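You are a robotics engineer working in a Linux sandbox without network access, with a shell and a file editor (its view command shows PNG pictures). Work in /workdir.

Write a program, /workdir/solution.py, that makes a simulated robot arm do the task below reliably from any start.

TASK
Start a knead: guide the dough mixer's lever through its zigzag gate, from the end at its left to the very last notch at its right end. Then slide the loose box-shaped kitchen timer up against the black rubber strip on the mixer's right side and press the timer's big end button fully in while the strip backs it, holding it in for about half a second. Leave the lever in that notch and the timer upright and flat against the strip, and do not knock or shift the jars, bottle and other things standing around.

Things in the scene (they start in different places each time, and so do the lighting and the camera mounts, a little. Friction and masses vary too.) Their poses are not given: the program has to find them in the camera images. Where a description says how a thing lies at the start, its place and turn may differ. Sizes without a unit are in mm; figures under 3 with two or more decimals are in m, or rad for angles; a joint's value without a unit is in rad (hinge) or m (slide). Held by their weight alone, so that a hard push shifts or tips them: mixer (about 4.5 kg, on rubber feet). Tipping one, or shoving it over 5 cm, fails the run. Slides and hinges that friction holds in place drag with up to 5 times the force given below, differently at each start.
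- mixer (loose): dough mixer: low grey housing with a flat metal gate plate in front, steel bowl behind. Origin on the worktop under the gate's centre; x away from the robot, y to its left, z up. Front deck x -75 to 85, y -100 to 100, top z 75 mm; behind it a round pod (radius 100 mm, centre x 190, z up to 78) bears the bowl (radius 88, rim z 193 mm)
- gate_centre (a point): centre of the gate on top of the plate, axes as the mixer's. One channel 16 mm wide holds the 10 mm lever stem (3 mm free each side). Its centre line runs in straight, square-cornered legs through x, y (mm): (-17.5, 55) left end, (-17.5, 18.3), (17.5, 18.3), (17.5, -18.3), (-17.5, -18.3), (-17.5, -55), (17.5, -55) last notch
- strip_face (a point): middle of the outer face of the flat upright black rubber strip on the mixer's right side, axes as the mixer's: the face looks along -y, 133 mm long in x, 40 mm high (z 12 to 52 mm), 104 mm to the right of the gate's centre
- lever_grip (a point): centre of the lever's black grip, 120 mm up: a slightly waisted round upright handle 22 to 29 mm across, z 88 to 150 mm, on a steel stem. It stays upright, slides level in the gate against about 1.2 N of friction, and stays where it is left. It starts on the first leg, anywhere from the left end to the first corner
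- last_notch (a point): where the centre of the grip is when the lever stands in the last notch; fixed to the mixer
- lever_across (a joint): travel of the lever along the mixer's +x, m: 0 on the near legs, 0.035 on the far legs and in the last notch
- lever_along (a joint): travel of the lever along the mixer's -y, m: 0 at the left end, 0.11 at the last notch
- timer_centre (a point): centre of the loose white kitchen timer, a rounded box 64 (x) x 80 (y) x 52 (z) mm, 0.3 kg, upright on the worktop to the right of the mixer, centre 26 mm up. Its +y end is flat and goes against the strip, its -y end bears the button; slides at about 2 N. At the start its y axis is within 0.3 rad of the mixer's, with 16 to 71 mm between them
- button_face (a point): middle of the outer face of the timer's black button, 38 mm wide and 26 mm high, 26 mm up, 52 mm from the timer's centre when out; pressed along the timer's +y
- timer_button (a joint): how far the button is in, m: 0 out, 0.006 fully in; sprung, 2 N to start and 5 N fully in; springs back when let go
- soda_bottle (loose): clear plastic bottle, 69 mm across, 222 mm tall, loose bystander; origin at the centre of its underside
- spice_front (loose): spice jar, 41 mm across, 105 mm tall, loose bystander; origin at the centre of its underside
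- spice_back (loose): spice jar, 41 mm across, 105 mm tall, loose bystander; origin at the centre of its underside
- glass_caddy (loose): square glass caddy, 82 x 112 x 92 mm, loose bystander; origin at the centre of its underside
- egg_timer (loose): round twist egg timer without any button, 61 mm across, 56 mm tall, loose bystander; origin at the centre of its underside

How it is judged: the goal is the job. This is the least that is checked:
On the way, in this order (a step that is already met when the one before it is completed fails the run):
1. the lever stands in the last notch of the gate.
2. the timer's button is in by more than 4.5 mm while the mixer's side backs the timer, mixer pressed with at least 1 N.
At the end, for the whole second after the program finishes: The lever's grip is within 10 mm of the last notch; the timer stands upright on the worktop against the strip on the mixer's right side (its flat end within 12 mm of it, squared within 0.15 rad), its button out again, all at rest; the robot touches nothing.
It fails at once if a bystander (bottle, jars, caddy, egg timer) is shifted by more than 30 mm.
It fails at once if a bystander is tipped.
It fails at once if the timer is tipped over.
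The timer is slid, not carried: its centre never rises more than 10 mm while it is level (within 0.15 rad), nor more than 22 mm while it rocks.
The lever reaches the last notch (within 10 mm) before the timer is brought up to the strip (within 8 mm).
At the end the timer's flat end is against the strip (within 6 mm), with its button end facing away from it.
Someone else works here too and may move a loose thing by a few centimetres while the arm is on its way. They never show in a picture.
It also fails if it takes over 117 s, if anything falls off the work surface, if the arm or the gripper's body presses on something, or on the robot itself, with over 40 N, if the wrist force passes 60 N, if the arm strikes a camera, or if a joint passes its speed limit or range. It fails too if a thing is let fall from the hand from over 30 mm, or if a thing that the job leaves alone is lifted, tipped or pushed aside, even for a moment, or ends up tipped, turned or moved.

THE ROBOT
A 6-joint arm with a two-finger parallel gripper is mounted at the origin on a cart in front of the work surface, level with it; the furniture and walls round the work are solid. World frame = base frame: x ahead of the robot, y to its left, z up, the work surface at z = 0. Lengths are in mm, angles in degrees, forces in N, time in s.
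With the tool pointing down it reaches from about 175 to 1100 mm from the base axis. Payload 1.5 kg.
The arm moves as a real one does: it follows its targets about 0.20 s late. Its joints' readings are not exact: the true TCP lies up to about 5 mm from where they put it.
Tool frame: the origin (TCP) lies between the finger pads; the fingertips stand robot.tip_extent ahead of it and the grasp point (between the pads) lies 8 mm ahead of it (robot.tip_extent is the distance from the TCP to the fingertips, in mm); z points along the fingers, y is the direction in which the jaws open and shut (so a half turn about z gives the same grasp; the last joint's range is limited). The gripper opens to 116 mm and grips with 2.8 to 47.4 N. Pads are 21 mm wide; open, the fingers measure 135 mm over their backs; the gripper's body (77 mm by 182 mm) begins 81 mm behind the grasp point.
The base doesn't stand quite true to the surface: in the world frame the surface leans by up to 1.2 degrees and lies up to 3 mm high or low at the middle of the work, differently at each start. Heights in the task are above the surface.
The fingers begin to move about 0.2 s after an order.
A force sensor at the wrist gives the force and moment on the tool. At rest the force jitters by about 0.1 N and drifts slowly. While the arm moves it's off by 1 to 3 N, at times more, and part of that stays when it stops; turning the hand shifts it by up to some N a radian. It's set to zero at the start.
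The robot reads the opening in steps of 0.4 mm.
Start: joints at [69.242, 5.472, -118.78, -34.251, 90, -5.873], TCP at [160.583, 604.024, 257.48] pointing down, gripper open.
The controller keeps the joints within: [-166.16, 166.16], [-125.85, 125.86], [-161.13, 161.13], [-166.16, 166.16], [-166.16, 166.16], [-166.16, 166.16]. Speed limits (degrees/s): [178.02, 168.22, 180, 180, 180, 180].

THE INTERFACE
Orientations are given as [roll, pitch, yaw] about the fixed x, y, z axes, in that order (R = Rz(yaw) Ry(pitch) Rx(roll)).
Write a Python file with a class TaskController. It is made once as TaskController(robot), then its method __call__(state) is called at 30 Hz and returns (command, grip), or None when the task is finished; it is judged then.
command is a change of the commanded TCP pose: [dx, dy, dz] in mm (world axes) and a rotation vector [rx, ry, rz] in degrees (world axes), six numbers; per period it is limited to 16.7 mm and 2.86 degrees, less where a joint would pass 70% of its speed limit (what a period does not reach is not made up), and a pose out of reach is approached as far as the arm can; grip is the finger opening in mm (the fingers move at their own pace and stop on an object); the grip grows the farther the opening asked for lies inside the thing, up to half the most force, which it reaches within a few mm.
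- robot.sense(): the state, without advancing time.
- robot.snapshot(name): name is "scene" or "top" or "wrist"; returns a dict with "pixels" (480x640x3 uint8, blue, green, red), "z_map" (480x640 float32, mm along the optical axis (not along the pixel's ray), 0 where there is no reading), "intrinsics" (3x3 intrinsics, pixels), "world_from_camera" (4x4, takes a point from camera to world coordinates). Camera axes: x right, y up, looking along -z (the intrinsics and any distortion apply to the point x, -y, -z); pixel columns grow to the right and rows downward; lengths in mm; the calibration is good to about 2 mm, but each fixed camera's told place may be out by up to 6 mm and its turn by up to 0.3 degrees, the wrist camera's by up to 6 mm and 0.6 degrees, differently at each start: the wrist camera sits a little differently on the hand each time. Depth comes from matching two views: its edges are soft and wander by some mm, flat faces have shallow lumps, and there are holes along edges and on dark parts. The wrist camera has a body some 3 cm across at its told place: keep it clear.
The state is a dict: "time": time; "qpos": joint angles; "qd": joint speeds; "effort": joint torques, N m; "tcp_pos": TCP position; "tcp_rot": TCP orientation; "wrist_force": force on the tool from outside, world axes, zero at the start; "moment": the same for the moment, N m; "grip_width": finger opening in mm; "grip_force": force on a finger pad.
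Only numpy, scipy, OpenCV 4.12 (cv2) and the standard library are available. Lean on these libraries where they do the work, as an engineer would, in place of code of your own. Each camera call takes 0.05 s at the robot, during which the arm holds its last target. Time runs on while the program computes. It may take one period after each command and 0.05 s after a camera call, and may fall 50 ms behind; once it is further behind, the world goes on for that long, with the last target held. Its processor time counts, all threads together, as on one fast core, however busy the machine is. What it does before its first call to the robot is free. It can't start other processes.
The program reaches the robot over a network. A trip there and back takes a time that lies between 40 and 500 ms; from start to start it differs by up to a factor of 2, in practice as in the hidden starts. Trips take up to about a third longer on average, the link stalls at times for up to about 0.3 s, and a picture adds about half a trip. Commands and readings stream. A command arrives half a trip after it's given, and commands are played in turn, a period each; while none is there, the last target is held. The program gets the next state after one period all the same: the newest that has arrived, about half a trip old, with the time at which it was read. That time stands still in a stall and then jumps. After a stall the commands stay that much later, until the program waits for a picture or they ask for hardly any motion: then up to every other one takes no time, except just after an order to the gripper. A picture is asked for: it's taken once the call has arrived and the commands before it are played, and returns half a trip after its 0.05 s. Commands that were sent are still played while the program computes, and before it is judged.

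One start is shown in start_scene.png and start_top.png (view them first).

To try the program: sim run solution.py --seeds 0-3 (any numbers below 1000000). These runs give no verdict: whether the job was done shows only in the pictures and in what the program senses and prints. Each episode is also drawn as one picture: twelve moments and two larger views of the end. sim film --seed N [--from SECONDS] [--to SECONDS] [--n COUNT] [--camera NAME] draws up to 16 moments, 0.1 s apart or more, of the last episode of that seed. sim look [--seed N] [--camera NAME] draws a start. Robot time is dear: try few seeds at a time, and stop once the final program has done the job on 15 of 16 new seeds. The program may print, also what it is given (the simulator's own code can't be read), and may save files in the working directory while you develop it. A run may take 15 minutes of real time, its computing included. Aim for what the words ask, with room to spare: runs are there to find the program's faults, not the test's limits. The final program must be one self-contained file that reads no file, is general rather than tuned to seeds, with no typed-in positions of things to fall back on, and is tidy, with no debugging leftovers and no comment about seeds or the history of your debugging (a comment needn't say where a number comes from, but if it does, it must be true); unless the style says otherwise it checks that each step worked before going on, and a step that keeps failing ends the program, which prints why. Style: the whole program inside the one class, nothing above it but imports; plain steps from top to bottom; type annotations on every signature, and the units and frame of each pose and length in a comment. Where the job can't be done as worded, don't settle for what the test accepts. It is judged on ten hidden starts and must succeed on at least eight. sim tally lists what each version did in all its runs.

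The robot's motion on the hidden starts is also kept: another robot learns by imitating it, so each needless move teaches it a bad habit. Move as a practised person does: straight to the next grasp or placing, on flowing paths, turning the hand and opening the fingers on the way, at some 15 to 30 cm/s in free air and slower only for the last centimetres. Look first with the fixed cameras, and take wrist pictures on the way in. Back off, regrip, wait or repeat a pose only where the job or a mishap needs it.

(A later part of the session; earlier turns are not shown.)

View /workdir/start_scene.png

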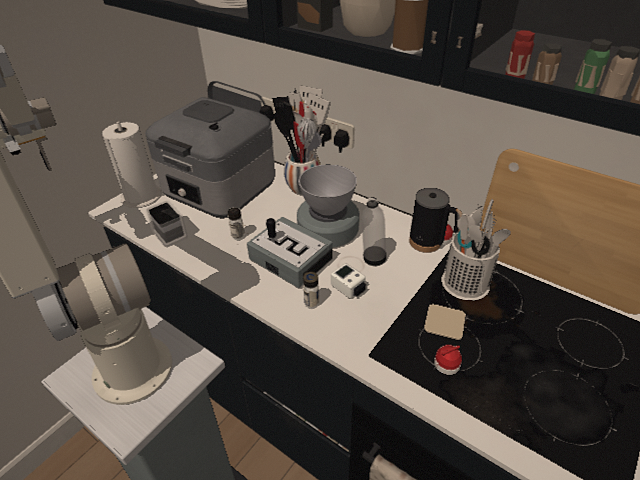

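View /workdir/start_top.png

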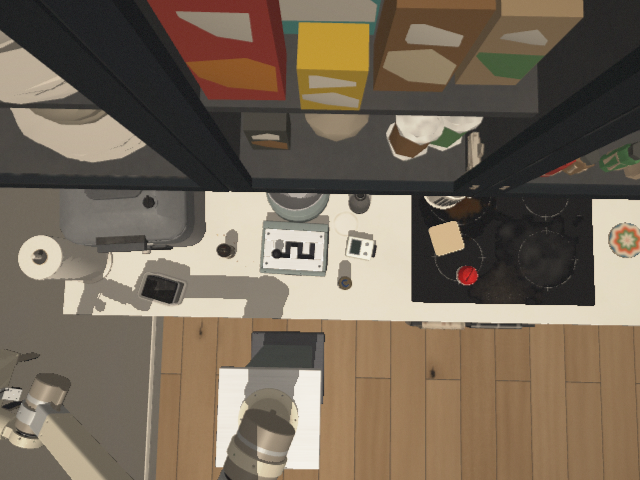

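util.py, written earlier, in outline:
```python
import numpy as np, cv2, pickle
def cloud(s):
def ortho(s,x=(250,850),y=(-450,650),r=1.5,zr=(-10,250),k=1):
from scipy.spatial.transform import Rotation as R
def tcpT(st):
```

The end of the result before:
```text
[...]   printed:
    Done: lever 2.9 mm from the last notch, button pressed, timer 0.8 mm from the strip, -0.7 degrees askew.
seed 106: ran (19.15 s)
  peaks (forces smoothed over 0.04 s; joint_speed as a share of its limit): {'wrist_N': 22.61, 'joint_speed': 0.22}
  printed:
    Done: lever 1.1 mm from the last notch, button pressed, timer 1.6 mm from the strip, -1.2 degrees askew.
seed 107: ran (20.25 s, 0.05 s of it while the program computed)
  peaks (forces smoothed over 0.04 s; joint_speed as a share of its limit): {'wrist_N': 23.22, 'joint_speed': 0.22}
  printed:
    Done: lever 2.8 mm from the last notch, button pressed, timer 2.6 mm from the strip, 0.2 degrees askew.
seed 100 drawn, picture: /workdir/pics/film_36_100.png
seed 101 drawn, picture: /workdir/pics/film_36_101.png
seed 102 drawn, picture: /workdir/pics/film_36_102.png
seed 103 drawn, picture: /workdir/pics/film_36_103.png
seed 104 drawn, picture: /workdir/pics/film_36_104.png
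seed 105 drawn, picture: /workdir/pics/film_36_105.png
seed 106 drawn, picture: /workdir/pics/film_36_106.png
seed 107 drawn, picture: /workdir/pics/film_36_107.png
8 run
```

```bash
cd /workdir; cat > chk.py <<'E'
import subprocess,sys,cv2,numpy as np
out=[]
for s in range(int(sys.argv[1]),int(sys.argv[2])+1):
    row=[]
    for cam,box in (('top',(150,300,110,470)),('scene',(140,360,100,460))):
        p=subprocess.check_output(f'sim film --seed {s} --from 0.7 --to 60 --n 4 --camera {cam}',shell=True,text=True).split()[-1];im=cv2.imread(p)
        a,b=[cv2.cvtColor(im[o+box[0]:o+box[1],q+box[2]:q+box[3]],cv2.COLOR_BGR2GRAY) for o,q in ((0,0),(450,600))]
        x=np.dstack([b,b,a]);k=300/x.shape[0]*(1 if cam=='scene' else .75);x=cv2.resize(x,None,fx=k,fy=k,interpolation=cv2.INTER_CUBIC);x=cv2.copyMakeBorder(x,0,300-x.shape[0],0,0,0);cv2.putText(x,str(s),(5,290),0,.8,(0,255,255),2);row.append(x)
    out.append(np.hstack(row))
cv2.imwrite('pics/chk.png',np.vstack([np.hstack(out[i:i+2]) for i in range(0,len(out),2)]))
E
python3 chk.py 100 107
```

View /workdir/pics/chk.png

View /workdir/pics/film_36_101.png

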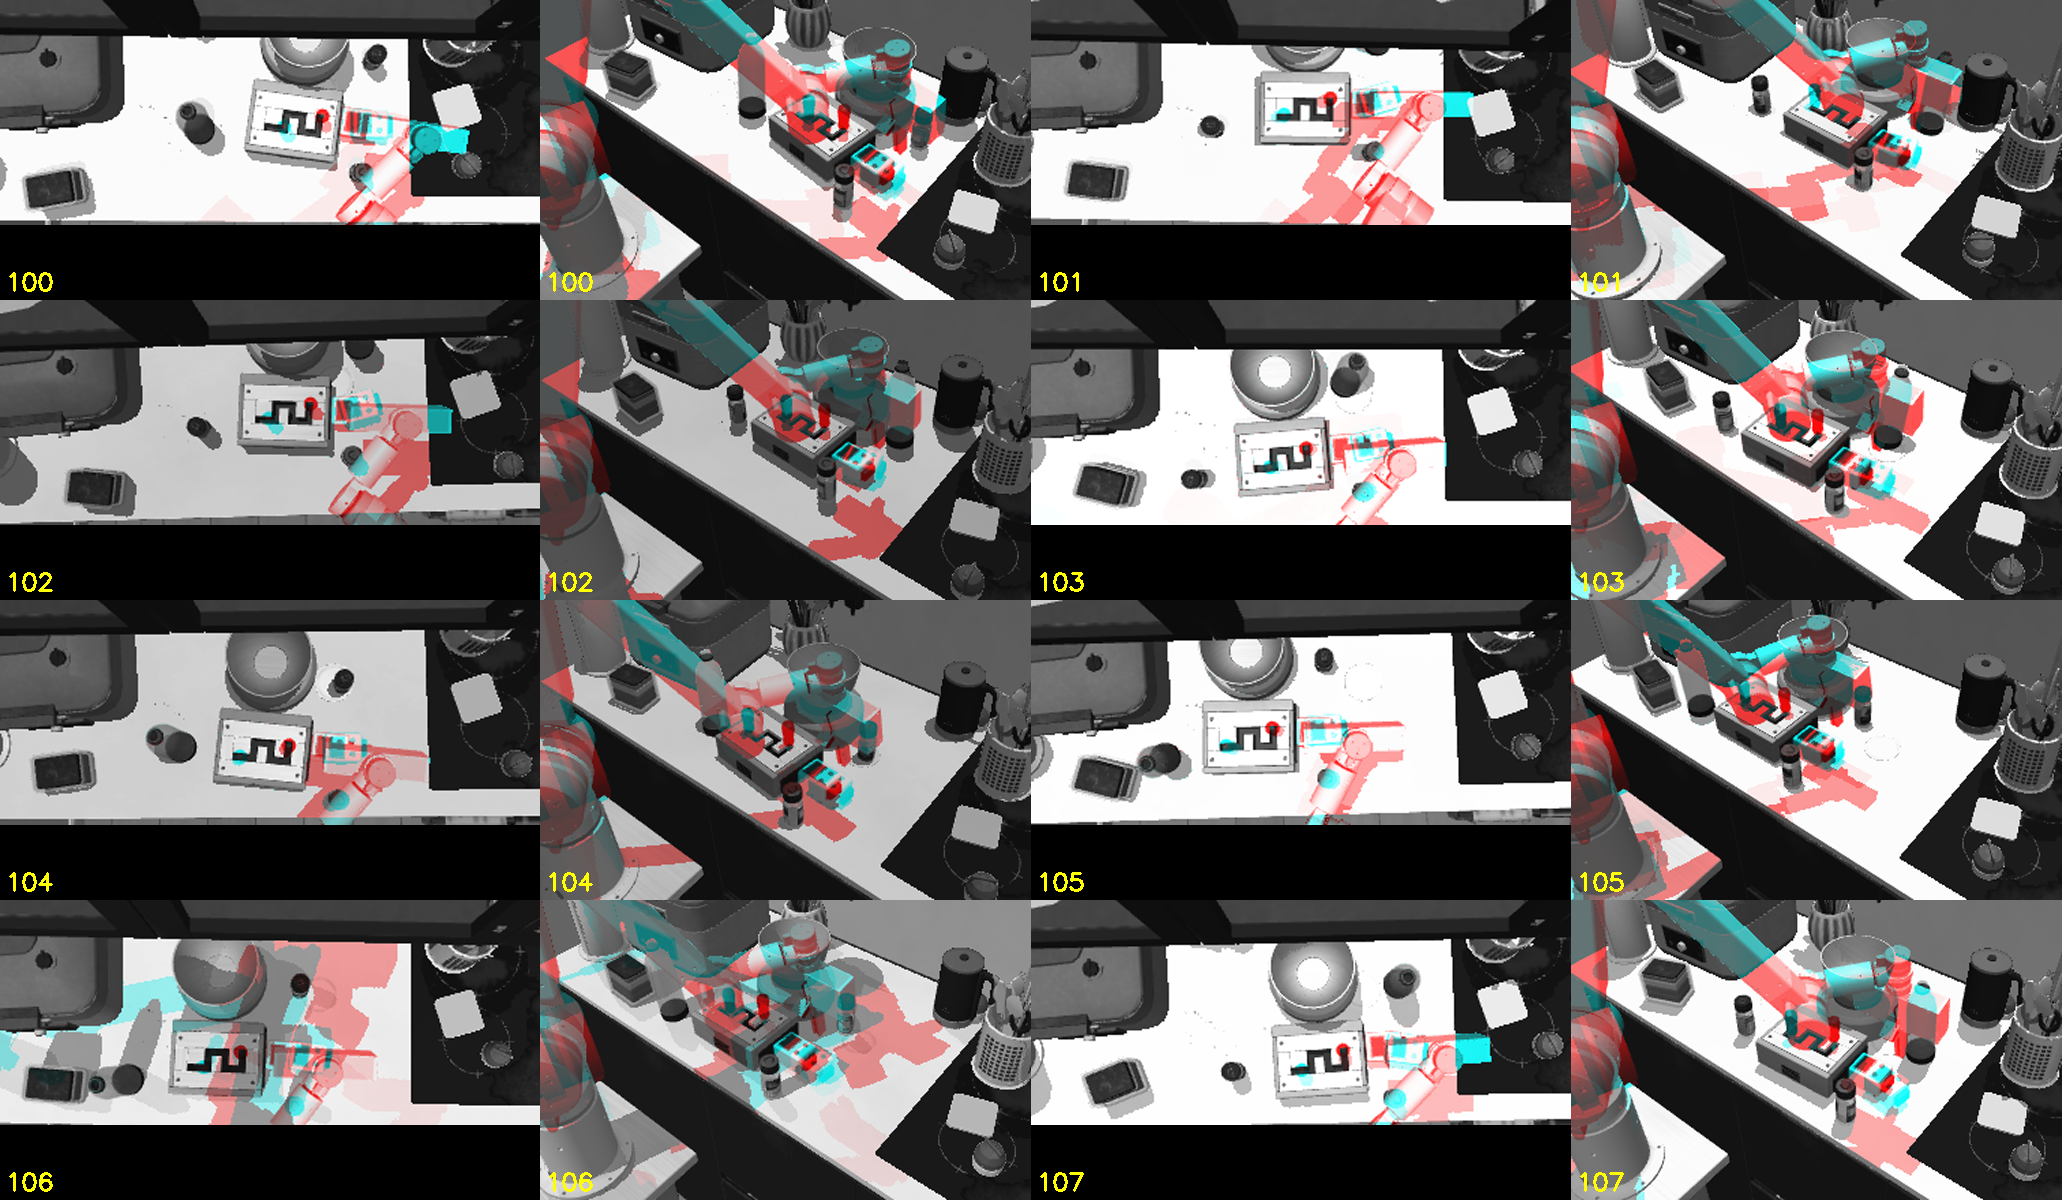

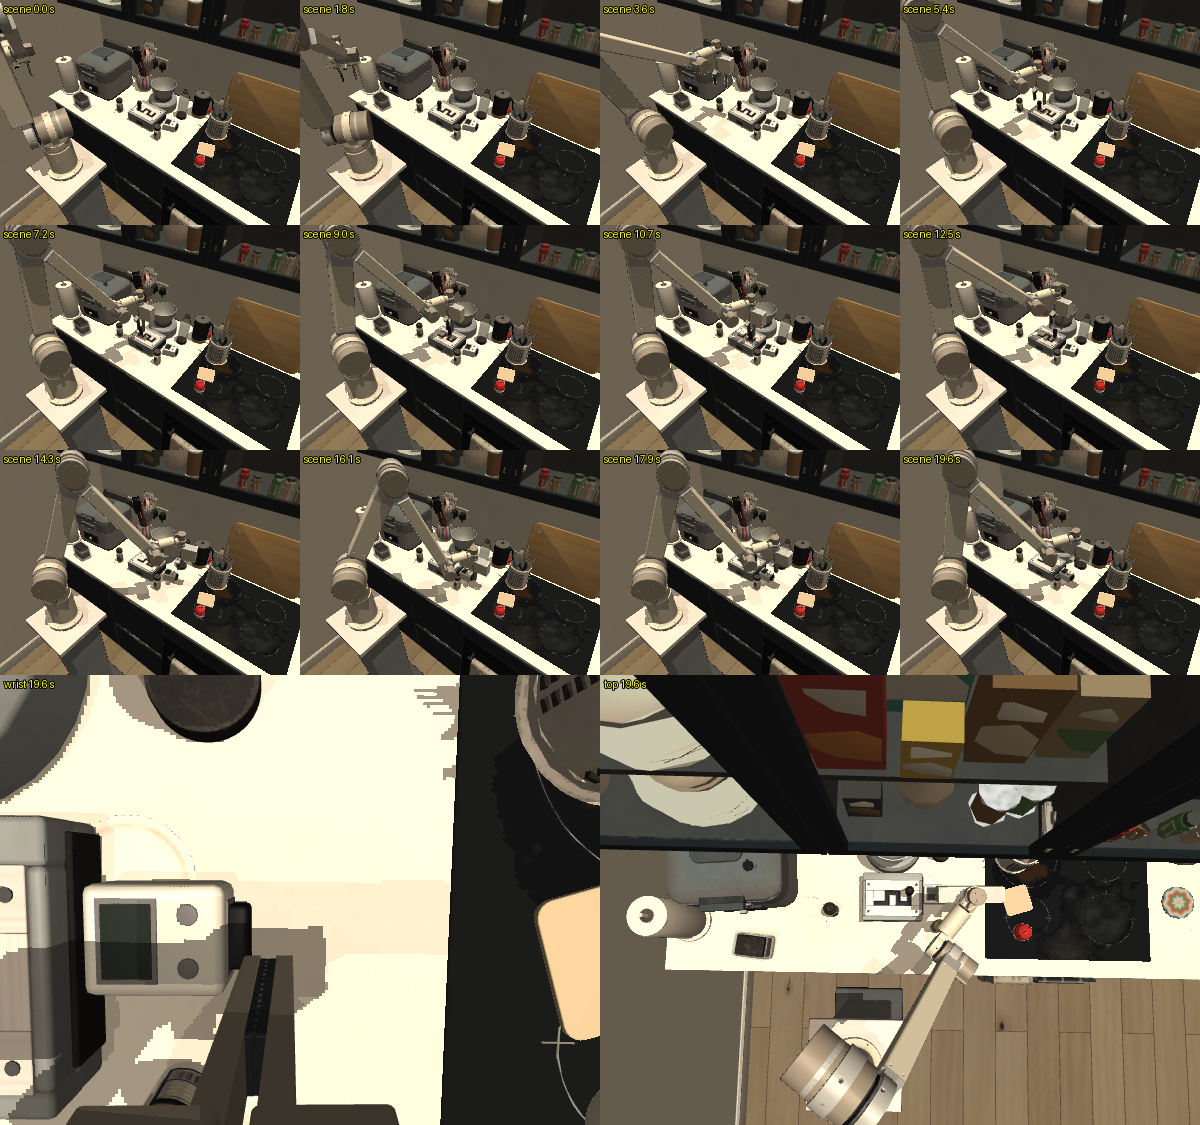

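```bash
cd /workdir; sim run solution.py --seeds 108-115 | grep -v drawn; python3 chk.py 108 115; python3 -c "
from util import *
for f in ('p453_-134','p510_-115'):
  s=pickle.load(open(f'data/{f}.pkl','rb'))['w3'];P,ok=cloud(s)
  print('worktop',np.median(P[60:150,250:320,2]),'hob',np.median(P[200:280,400:460,2]),'mat',np.median(P[100:150,540:600,2]))"; sim tally | tail -5
```

View /workdir/pics/chk.png

```text
seed 108: ran (20.69 s, 0.05 s of it while the program computed)
  peaks (forces smoothed over 0.04 s; joint_speed as a share of its limit): {'wrist_N': 19.82, 'joint_speed': 0.21}
  printed:
    Done: lever 1.6 mm from the last notch, button pressed, timer 1.8 mm from the strip, -0.6 degrees askew.
seed 109: ran (20.02 s, 0.05 s of it while the program computed)
  peaks (forces smoothed over 0.04 s; joint_speed as a share of its limit): {'wrist_N': 17.44, 'joint_speed': 0.22}
  printed:
    Done: lever 3.1 mm from the last notch, button pressed, timer 1.0 mm from the strip, -1.1 degrees askew.
seed 110: ran (21.25 s, 0.05 s of it while the program computed)
  peaks (forces smoothed over 0.04 s; joint_speed as a share of its limit): {'wrist_N': 18.05, 'joint_speed': 0.19}
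  printed:
    Done: lever 0.4 mm from the last notch, button pressed, timer 1.2 mm from the strip, -0.8 degrees askew.
seed 111: ran (19.27 s, 0.06 s of it while the program computed)
  peaks (forces smoothed over 0.04 s; joint_speed as a share of its limit): {'wrist_N': 16.41, 'joint_speed': 0.21}
  printed:
    Done: lever 2.8 mm from the last notch, button pressed, timer 2.0 mm from the strip, 0.3 degrees askew.
seed 112: ran (19.65 s)
  peaks (forces smoothed over 0.04 s; joint_speed as a share of its limit): {'wrist_N': 21.81, 'joint_speed': 0.19}
  printed:
    Done: lever 3.1 mm from the last notch, button pressed, timer -0.7 mm from the strip, 0.2 degrees askew.
seed 113: ran (20.92 s, 0.06 s of it while the program computed)
  peaks (forces smoothed over 0.04 s; joint_speed as a share of its limit): {'wrist_N': 17.57, 'joint_speed': 0.21}
  printed:
    Done: lever 2.0 mm from the last notch, button pressed, timer 1.9 mm from the strip, -1.0 degrees askew.
seed 114: ran (19.82 s, 0.05 s of it while the program computed)
  peaks (forces smoothed over 0.04 s; joint_speed as a share of its limit): {'wrist_N': 18.37, 'joint_speed': 0.22}
  printed:
    Done: lever 0.4 mm from the last notch, button pressed, timer 1.3 mm from the strip, -0.4 degrees askew.
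seed 115: ran (20.02 s)
  peaks (forces smoothed over 0.04 s; joint_speed as a share of its limit): {'wrist_N': 21.37, 'joint_speed': 0.2}
  printed:
    Done: lever 2.6 mm from the last notch, button pressed, timer 1.2 mm from the strip, -0.9 degrees askew.
8 run
worktop 2.0526984217275697 hob 5.083757841926399 mat 10.71951864334423
worktop 5.05619889793212 hob 10.729874755568687 mat 16.324014399664577
version 6, dbg.py: 6 runs, on seeds 10-15; peak wrist force 17 N, highest fall 0 mm, largest shift of a thing to be left alone 10 mm
version 7, dbg.py: 4 runs, on seeds 9,12-13,15; peak wrist force 19 N, highest fall 0 mm, largest shift of a thing to be left alone 12 mm
version 8, mis.py: 1 runs, on seeds 8; peak wrist force 21 N, highest fall 0 mm, largest shift of a thing to be left alone 2 mm
version 9, dbg.py: 2 runs, on seeds 9,13; peak wrist force 18 N, highest fall 0 mm, largest shift of a thing to be left alone 12 mm
version 10, solution.py as it stands: 16 runs, on seeds 100-115; peak wrist force 23 N, highest fall 0 mm, largest shift of a thing to be left alone 12 mm
```

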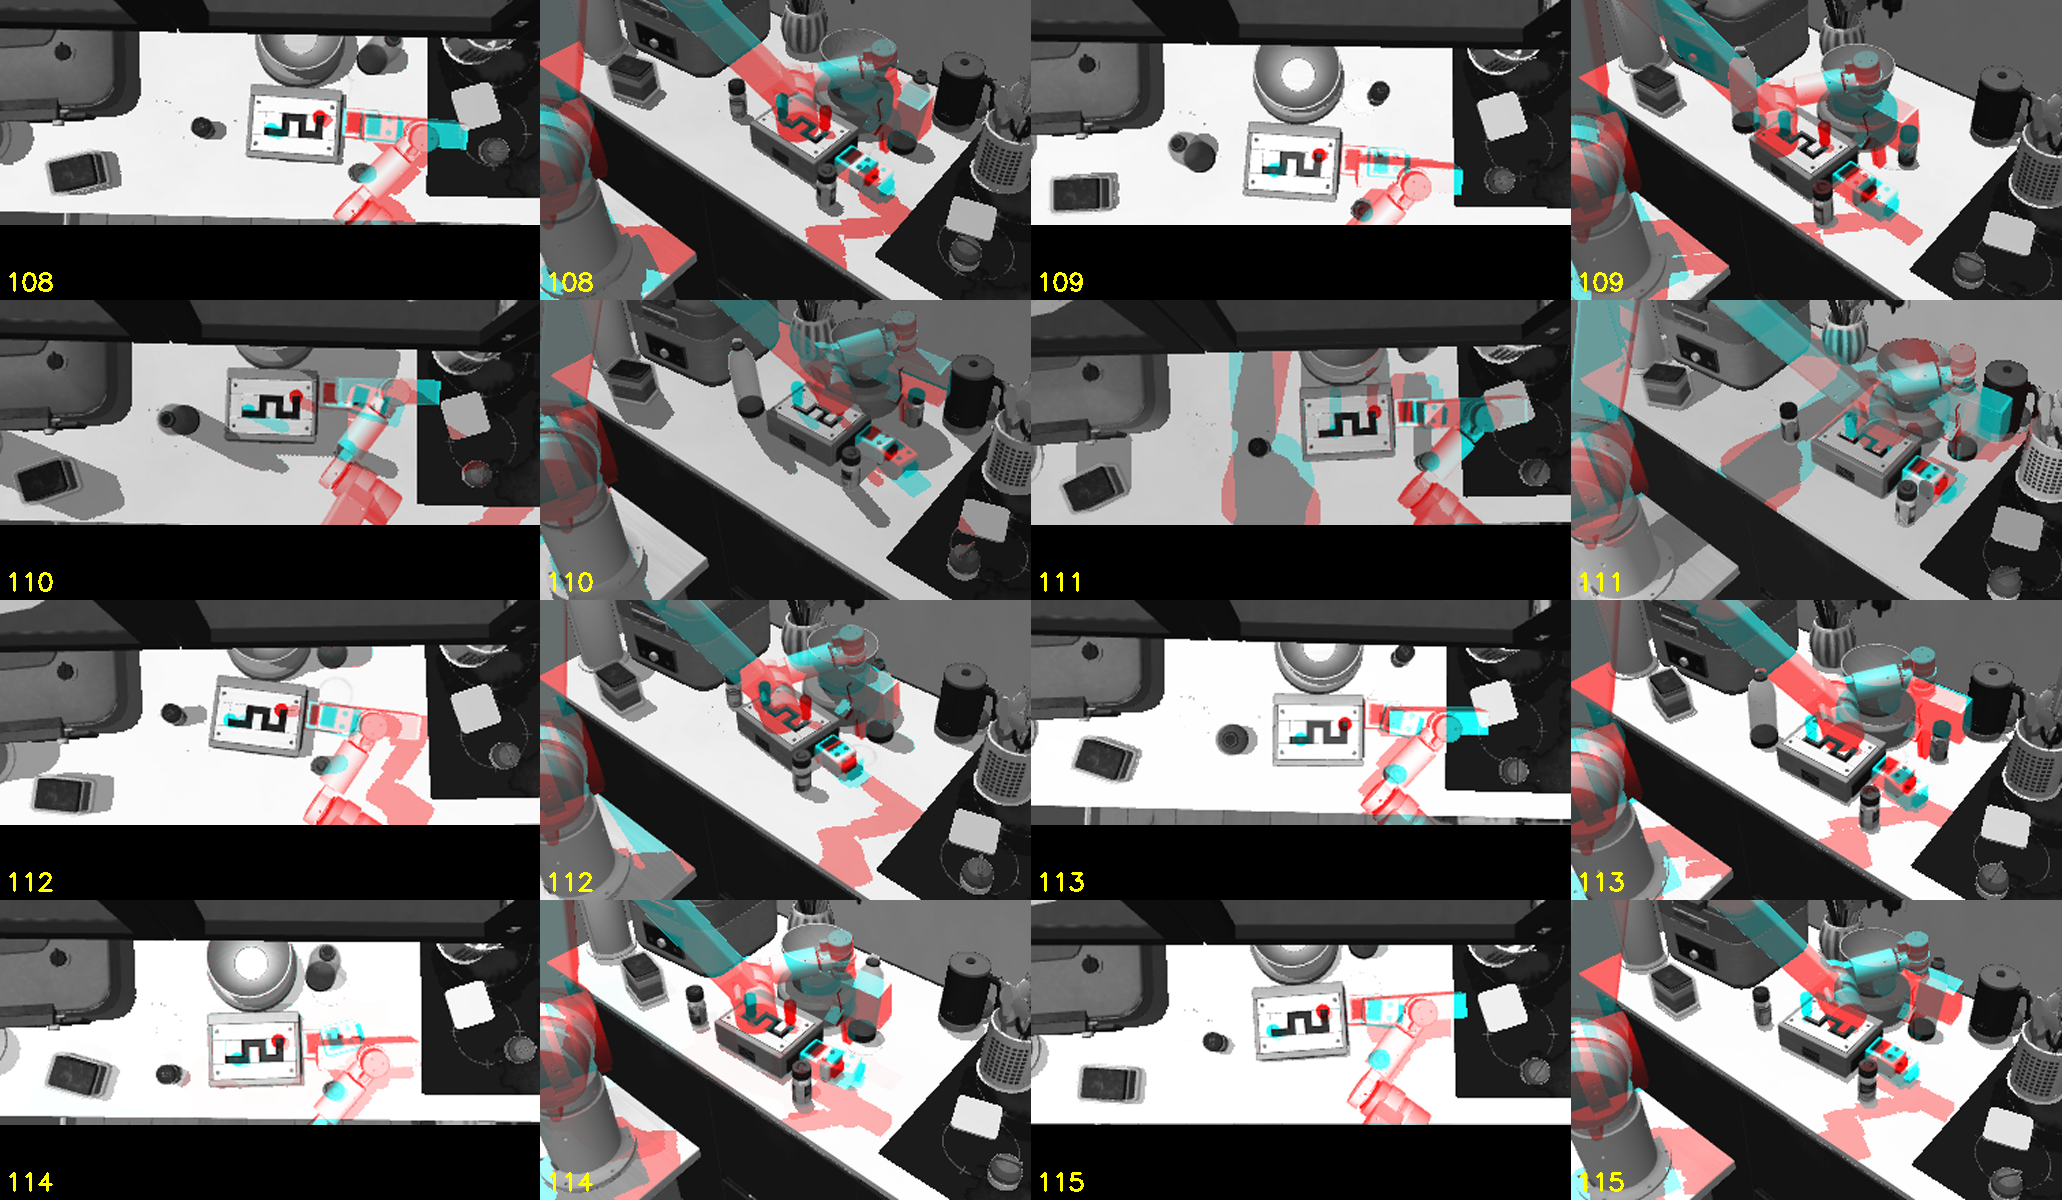

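```bash
cd /workdir; sim tally; sim film --seed 9 --from 0 --to 1.5 --n 4 --camera top; sim film --seed 9 --from 2 --to 60 --n 4 --camera top
```

```text
version 1, probe0.py: 2 runs, on seeds 0-1; peak wrist force 0 N, highest fall 0 mm, largest shift of a thing to be left alone 3 mm
version 2, probe1.py: 6 runs, on seeds 4-9; peak wrist force 2 N, highest fall 0 mm, largest shift of a thing to be left alone 12 mm
version 3, dbg.py: 2 runs, on seeds 4-5; peak wrist force 23 N, highest fall 0 mm, largest shift of a thing to be left alone 9 mm
version 4, exp.py: 1 runs, on seeds 5; peak wrist force 14 N, highest fall 0 mm, largest shift of a thing to be left alone 0 mm
version 5, dbg.py: 4 runs, on seeds 4-7; peak wrist force 22 N, highest fall 0 mm, largest shift of a thing to be left alone 9 mm
version 6, dbg.py: 6 runs, on seeds 10-15; peak wrist force 17 N, highest fall 0 mm, largest shift of a thing to be left alone 10 mm
version 7, dbg.py: 4 runs, on seeds 9,12-13,15; peak wrist force 19 N, highest fall 0 mm, largest shift of a thing to be left alone 12 mm
version 8, mis.py: 1 runs, on seeds 8; peak wrist force 21 N, highest fall 0 mm, largest shift of a thing to be left alone 2 mm
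version 9, dbg.py: 2 runs, on seeds 9,13; peak wrist force 18 N, highest fall 0 mm, largest shift of a thing to be left alone 12 mm
version 10, solution.py as it stands: 16 runs, on seeds 100-115; peak wrist force 23 N, highest fall 0 mm, largest shift of a thing to be left alone 12 mm
picture: /workdir/pics/part_36_9.png
picture: /workdir/pics/part_37_9.png
```

```bash
cd /workdir; python3 -c "
import cv2,numpy as np
T=[]
for k in (36,37):
    im=cv2.imread(f'pics/part_{k}_9.png');T+=[cv2.cvtColor(im[i*450+150:i*450+310,j*600:j*600+600],cv2.COLOR_BGR2GRAY) for i in (0,1) for j in (0,1)]
cv2.imwrite('pics/z.png',np.vstack([cv2.putText(cv2.resize(np.dstack([T[b],T[b],T[a]]),None,fx=2.6,fy=2.6,interpolation=cv2.INTER_CUBIC),n,(600,400),0,1,(0,255,255),2) for a,b,n in ((0,2,'0 s vs 1 s'),(2,4,'1 s vs 2 s'),(4,7,'2 s vs end'))]))"
```

View /workdir/pics/z.png

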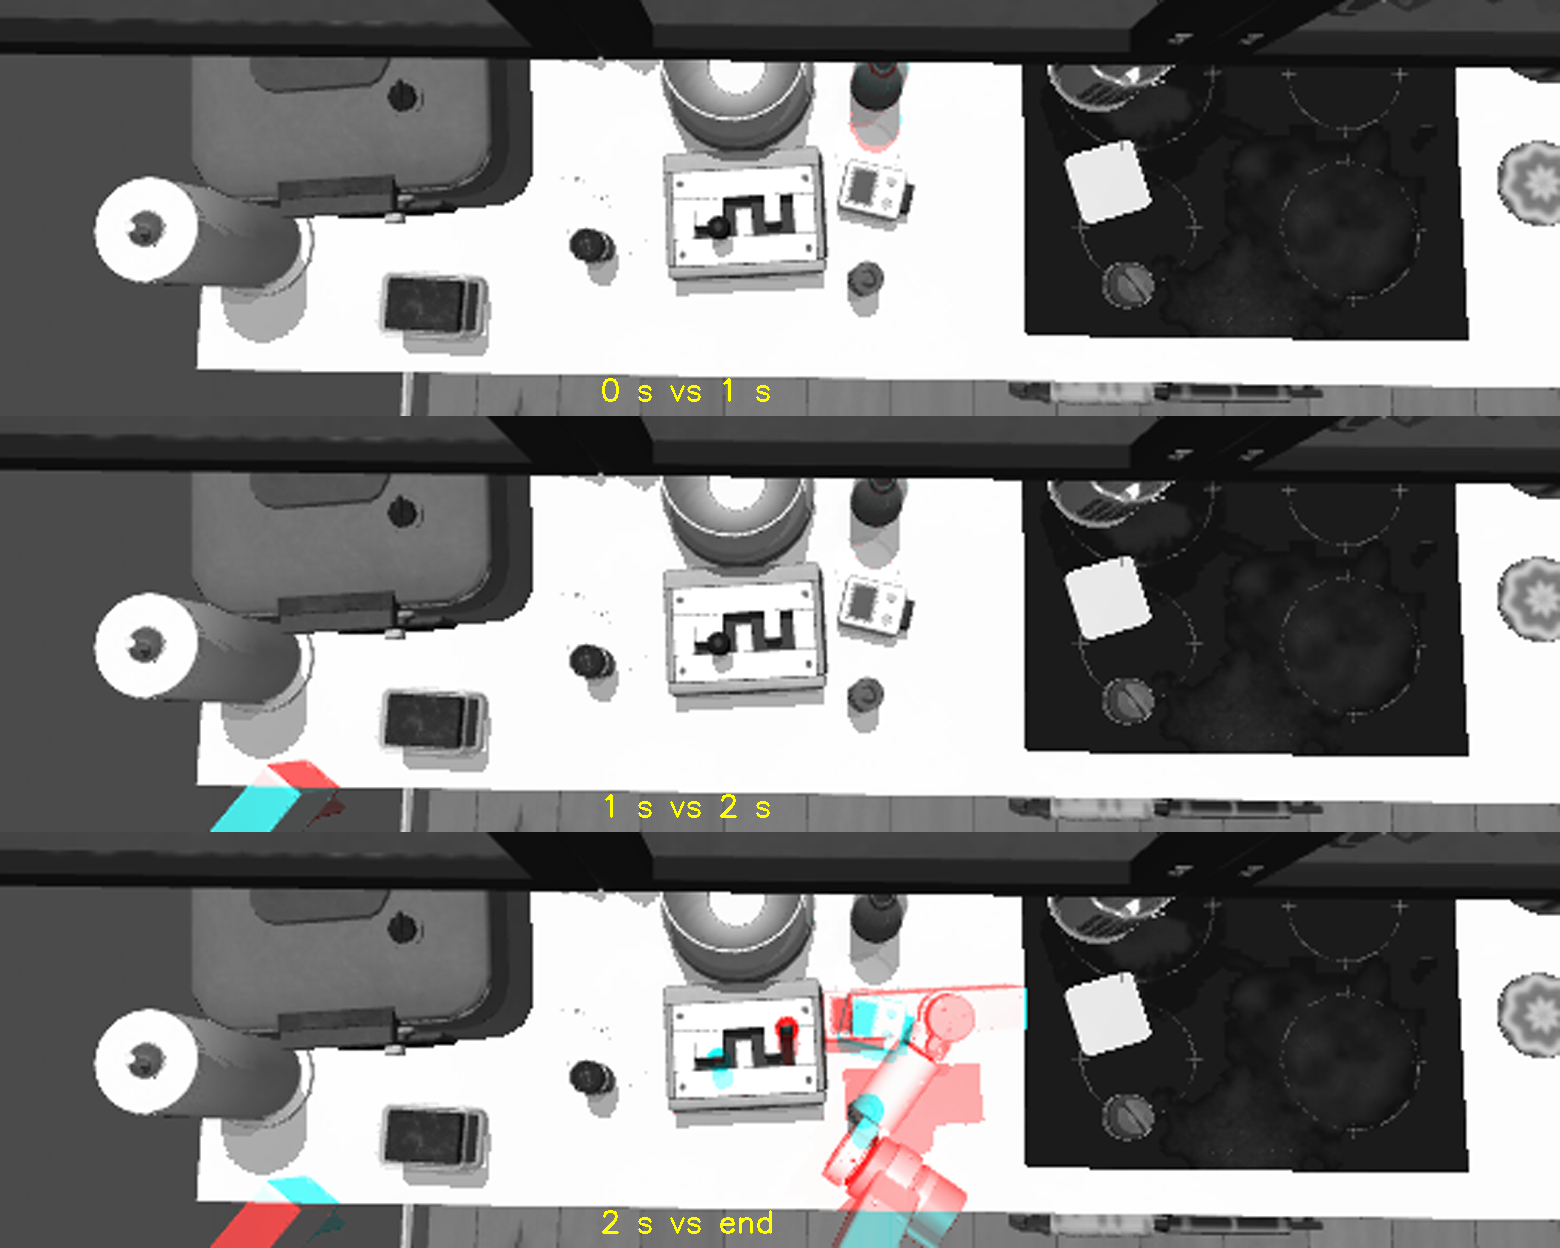

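```bash
cd /workdir; rm -rf data runs __pycache__; find . -maxdepth 1 -name '*.py' ! -name solution.py -delete; ls; grep -n -i -E "seed|debug|pickle|open\(|lambda" solution.py; sed -n 1,8p solution.py; sim tally | tail -1
```

```text
pics
solution.py
start_scene.png
start_top.png
from typing import Any, Generator, Optional

import cv2
import numpy as np
from scipy import ndimage
from scipy.spatial.transform import Rotation


version 10, solution.py as it stands: 16 runs, on seeds 100-115; peak wrist force 23 N, highest fall 0 mm, largest shift of a thing to be left alone 12 mm
```

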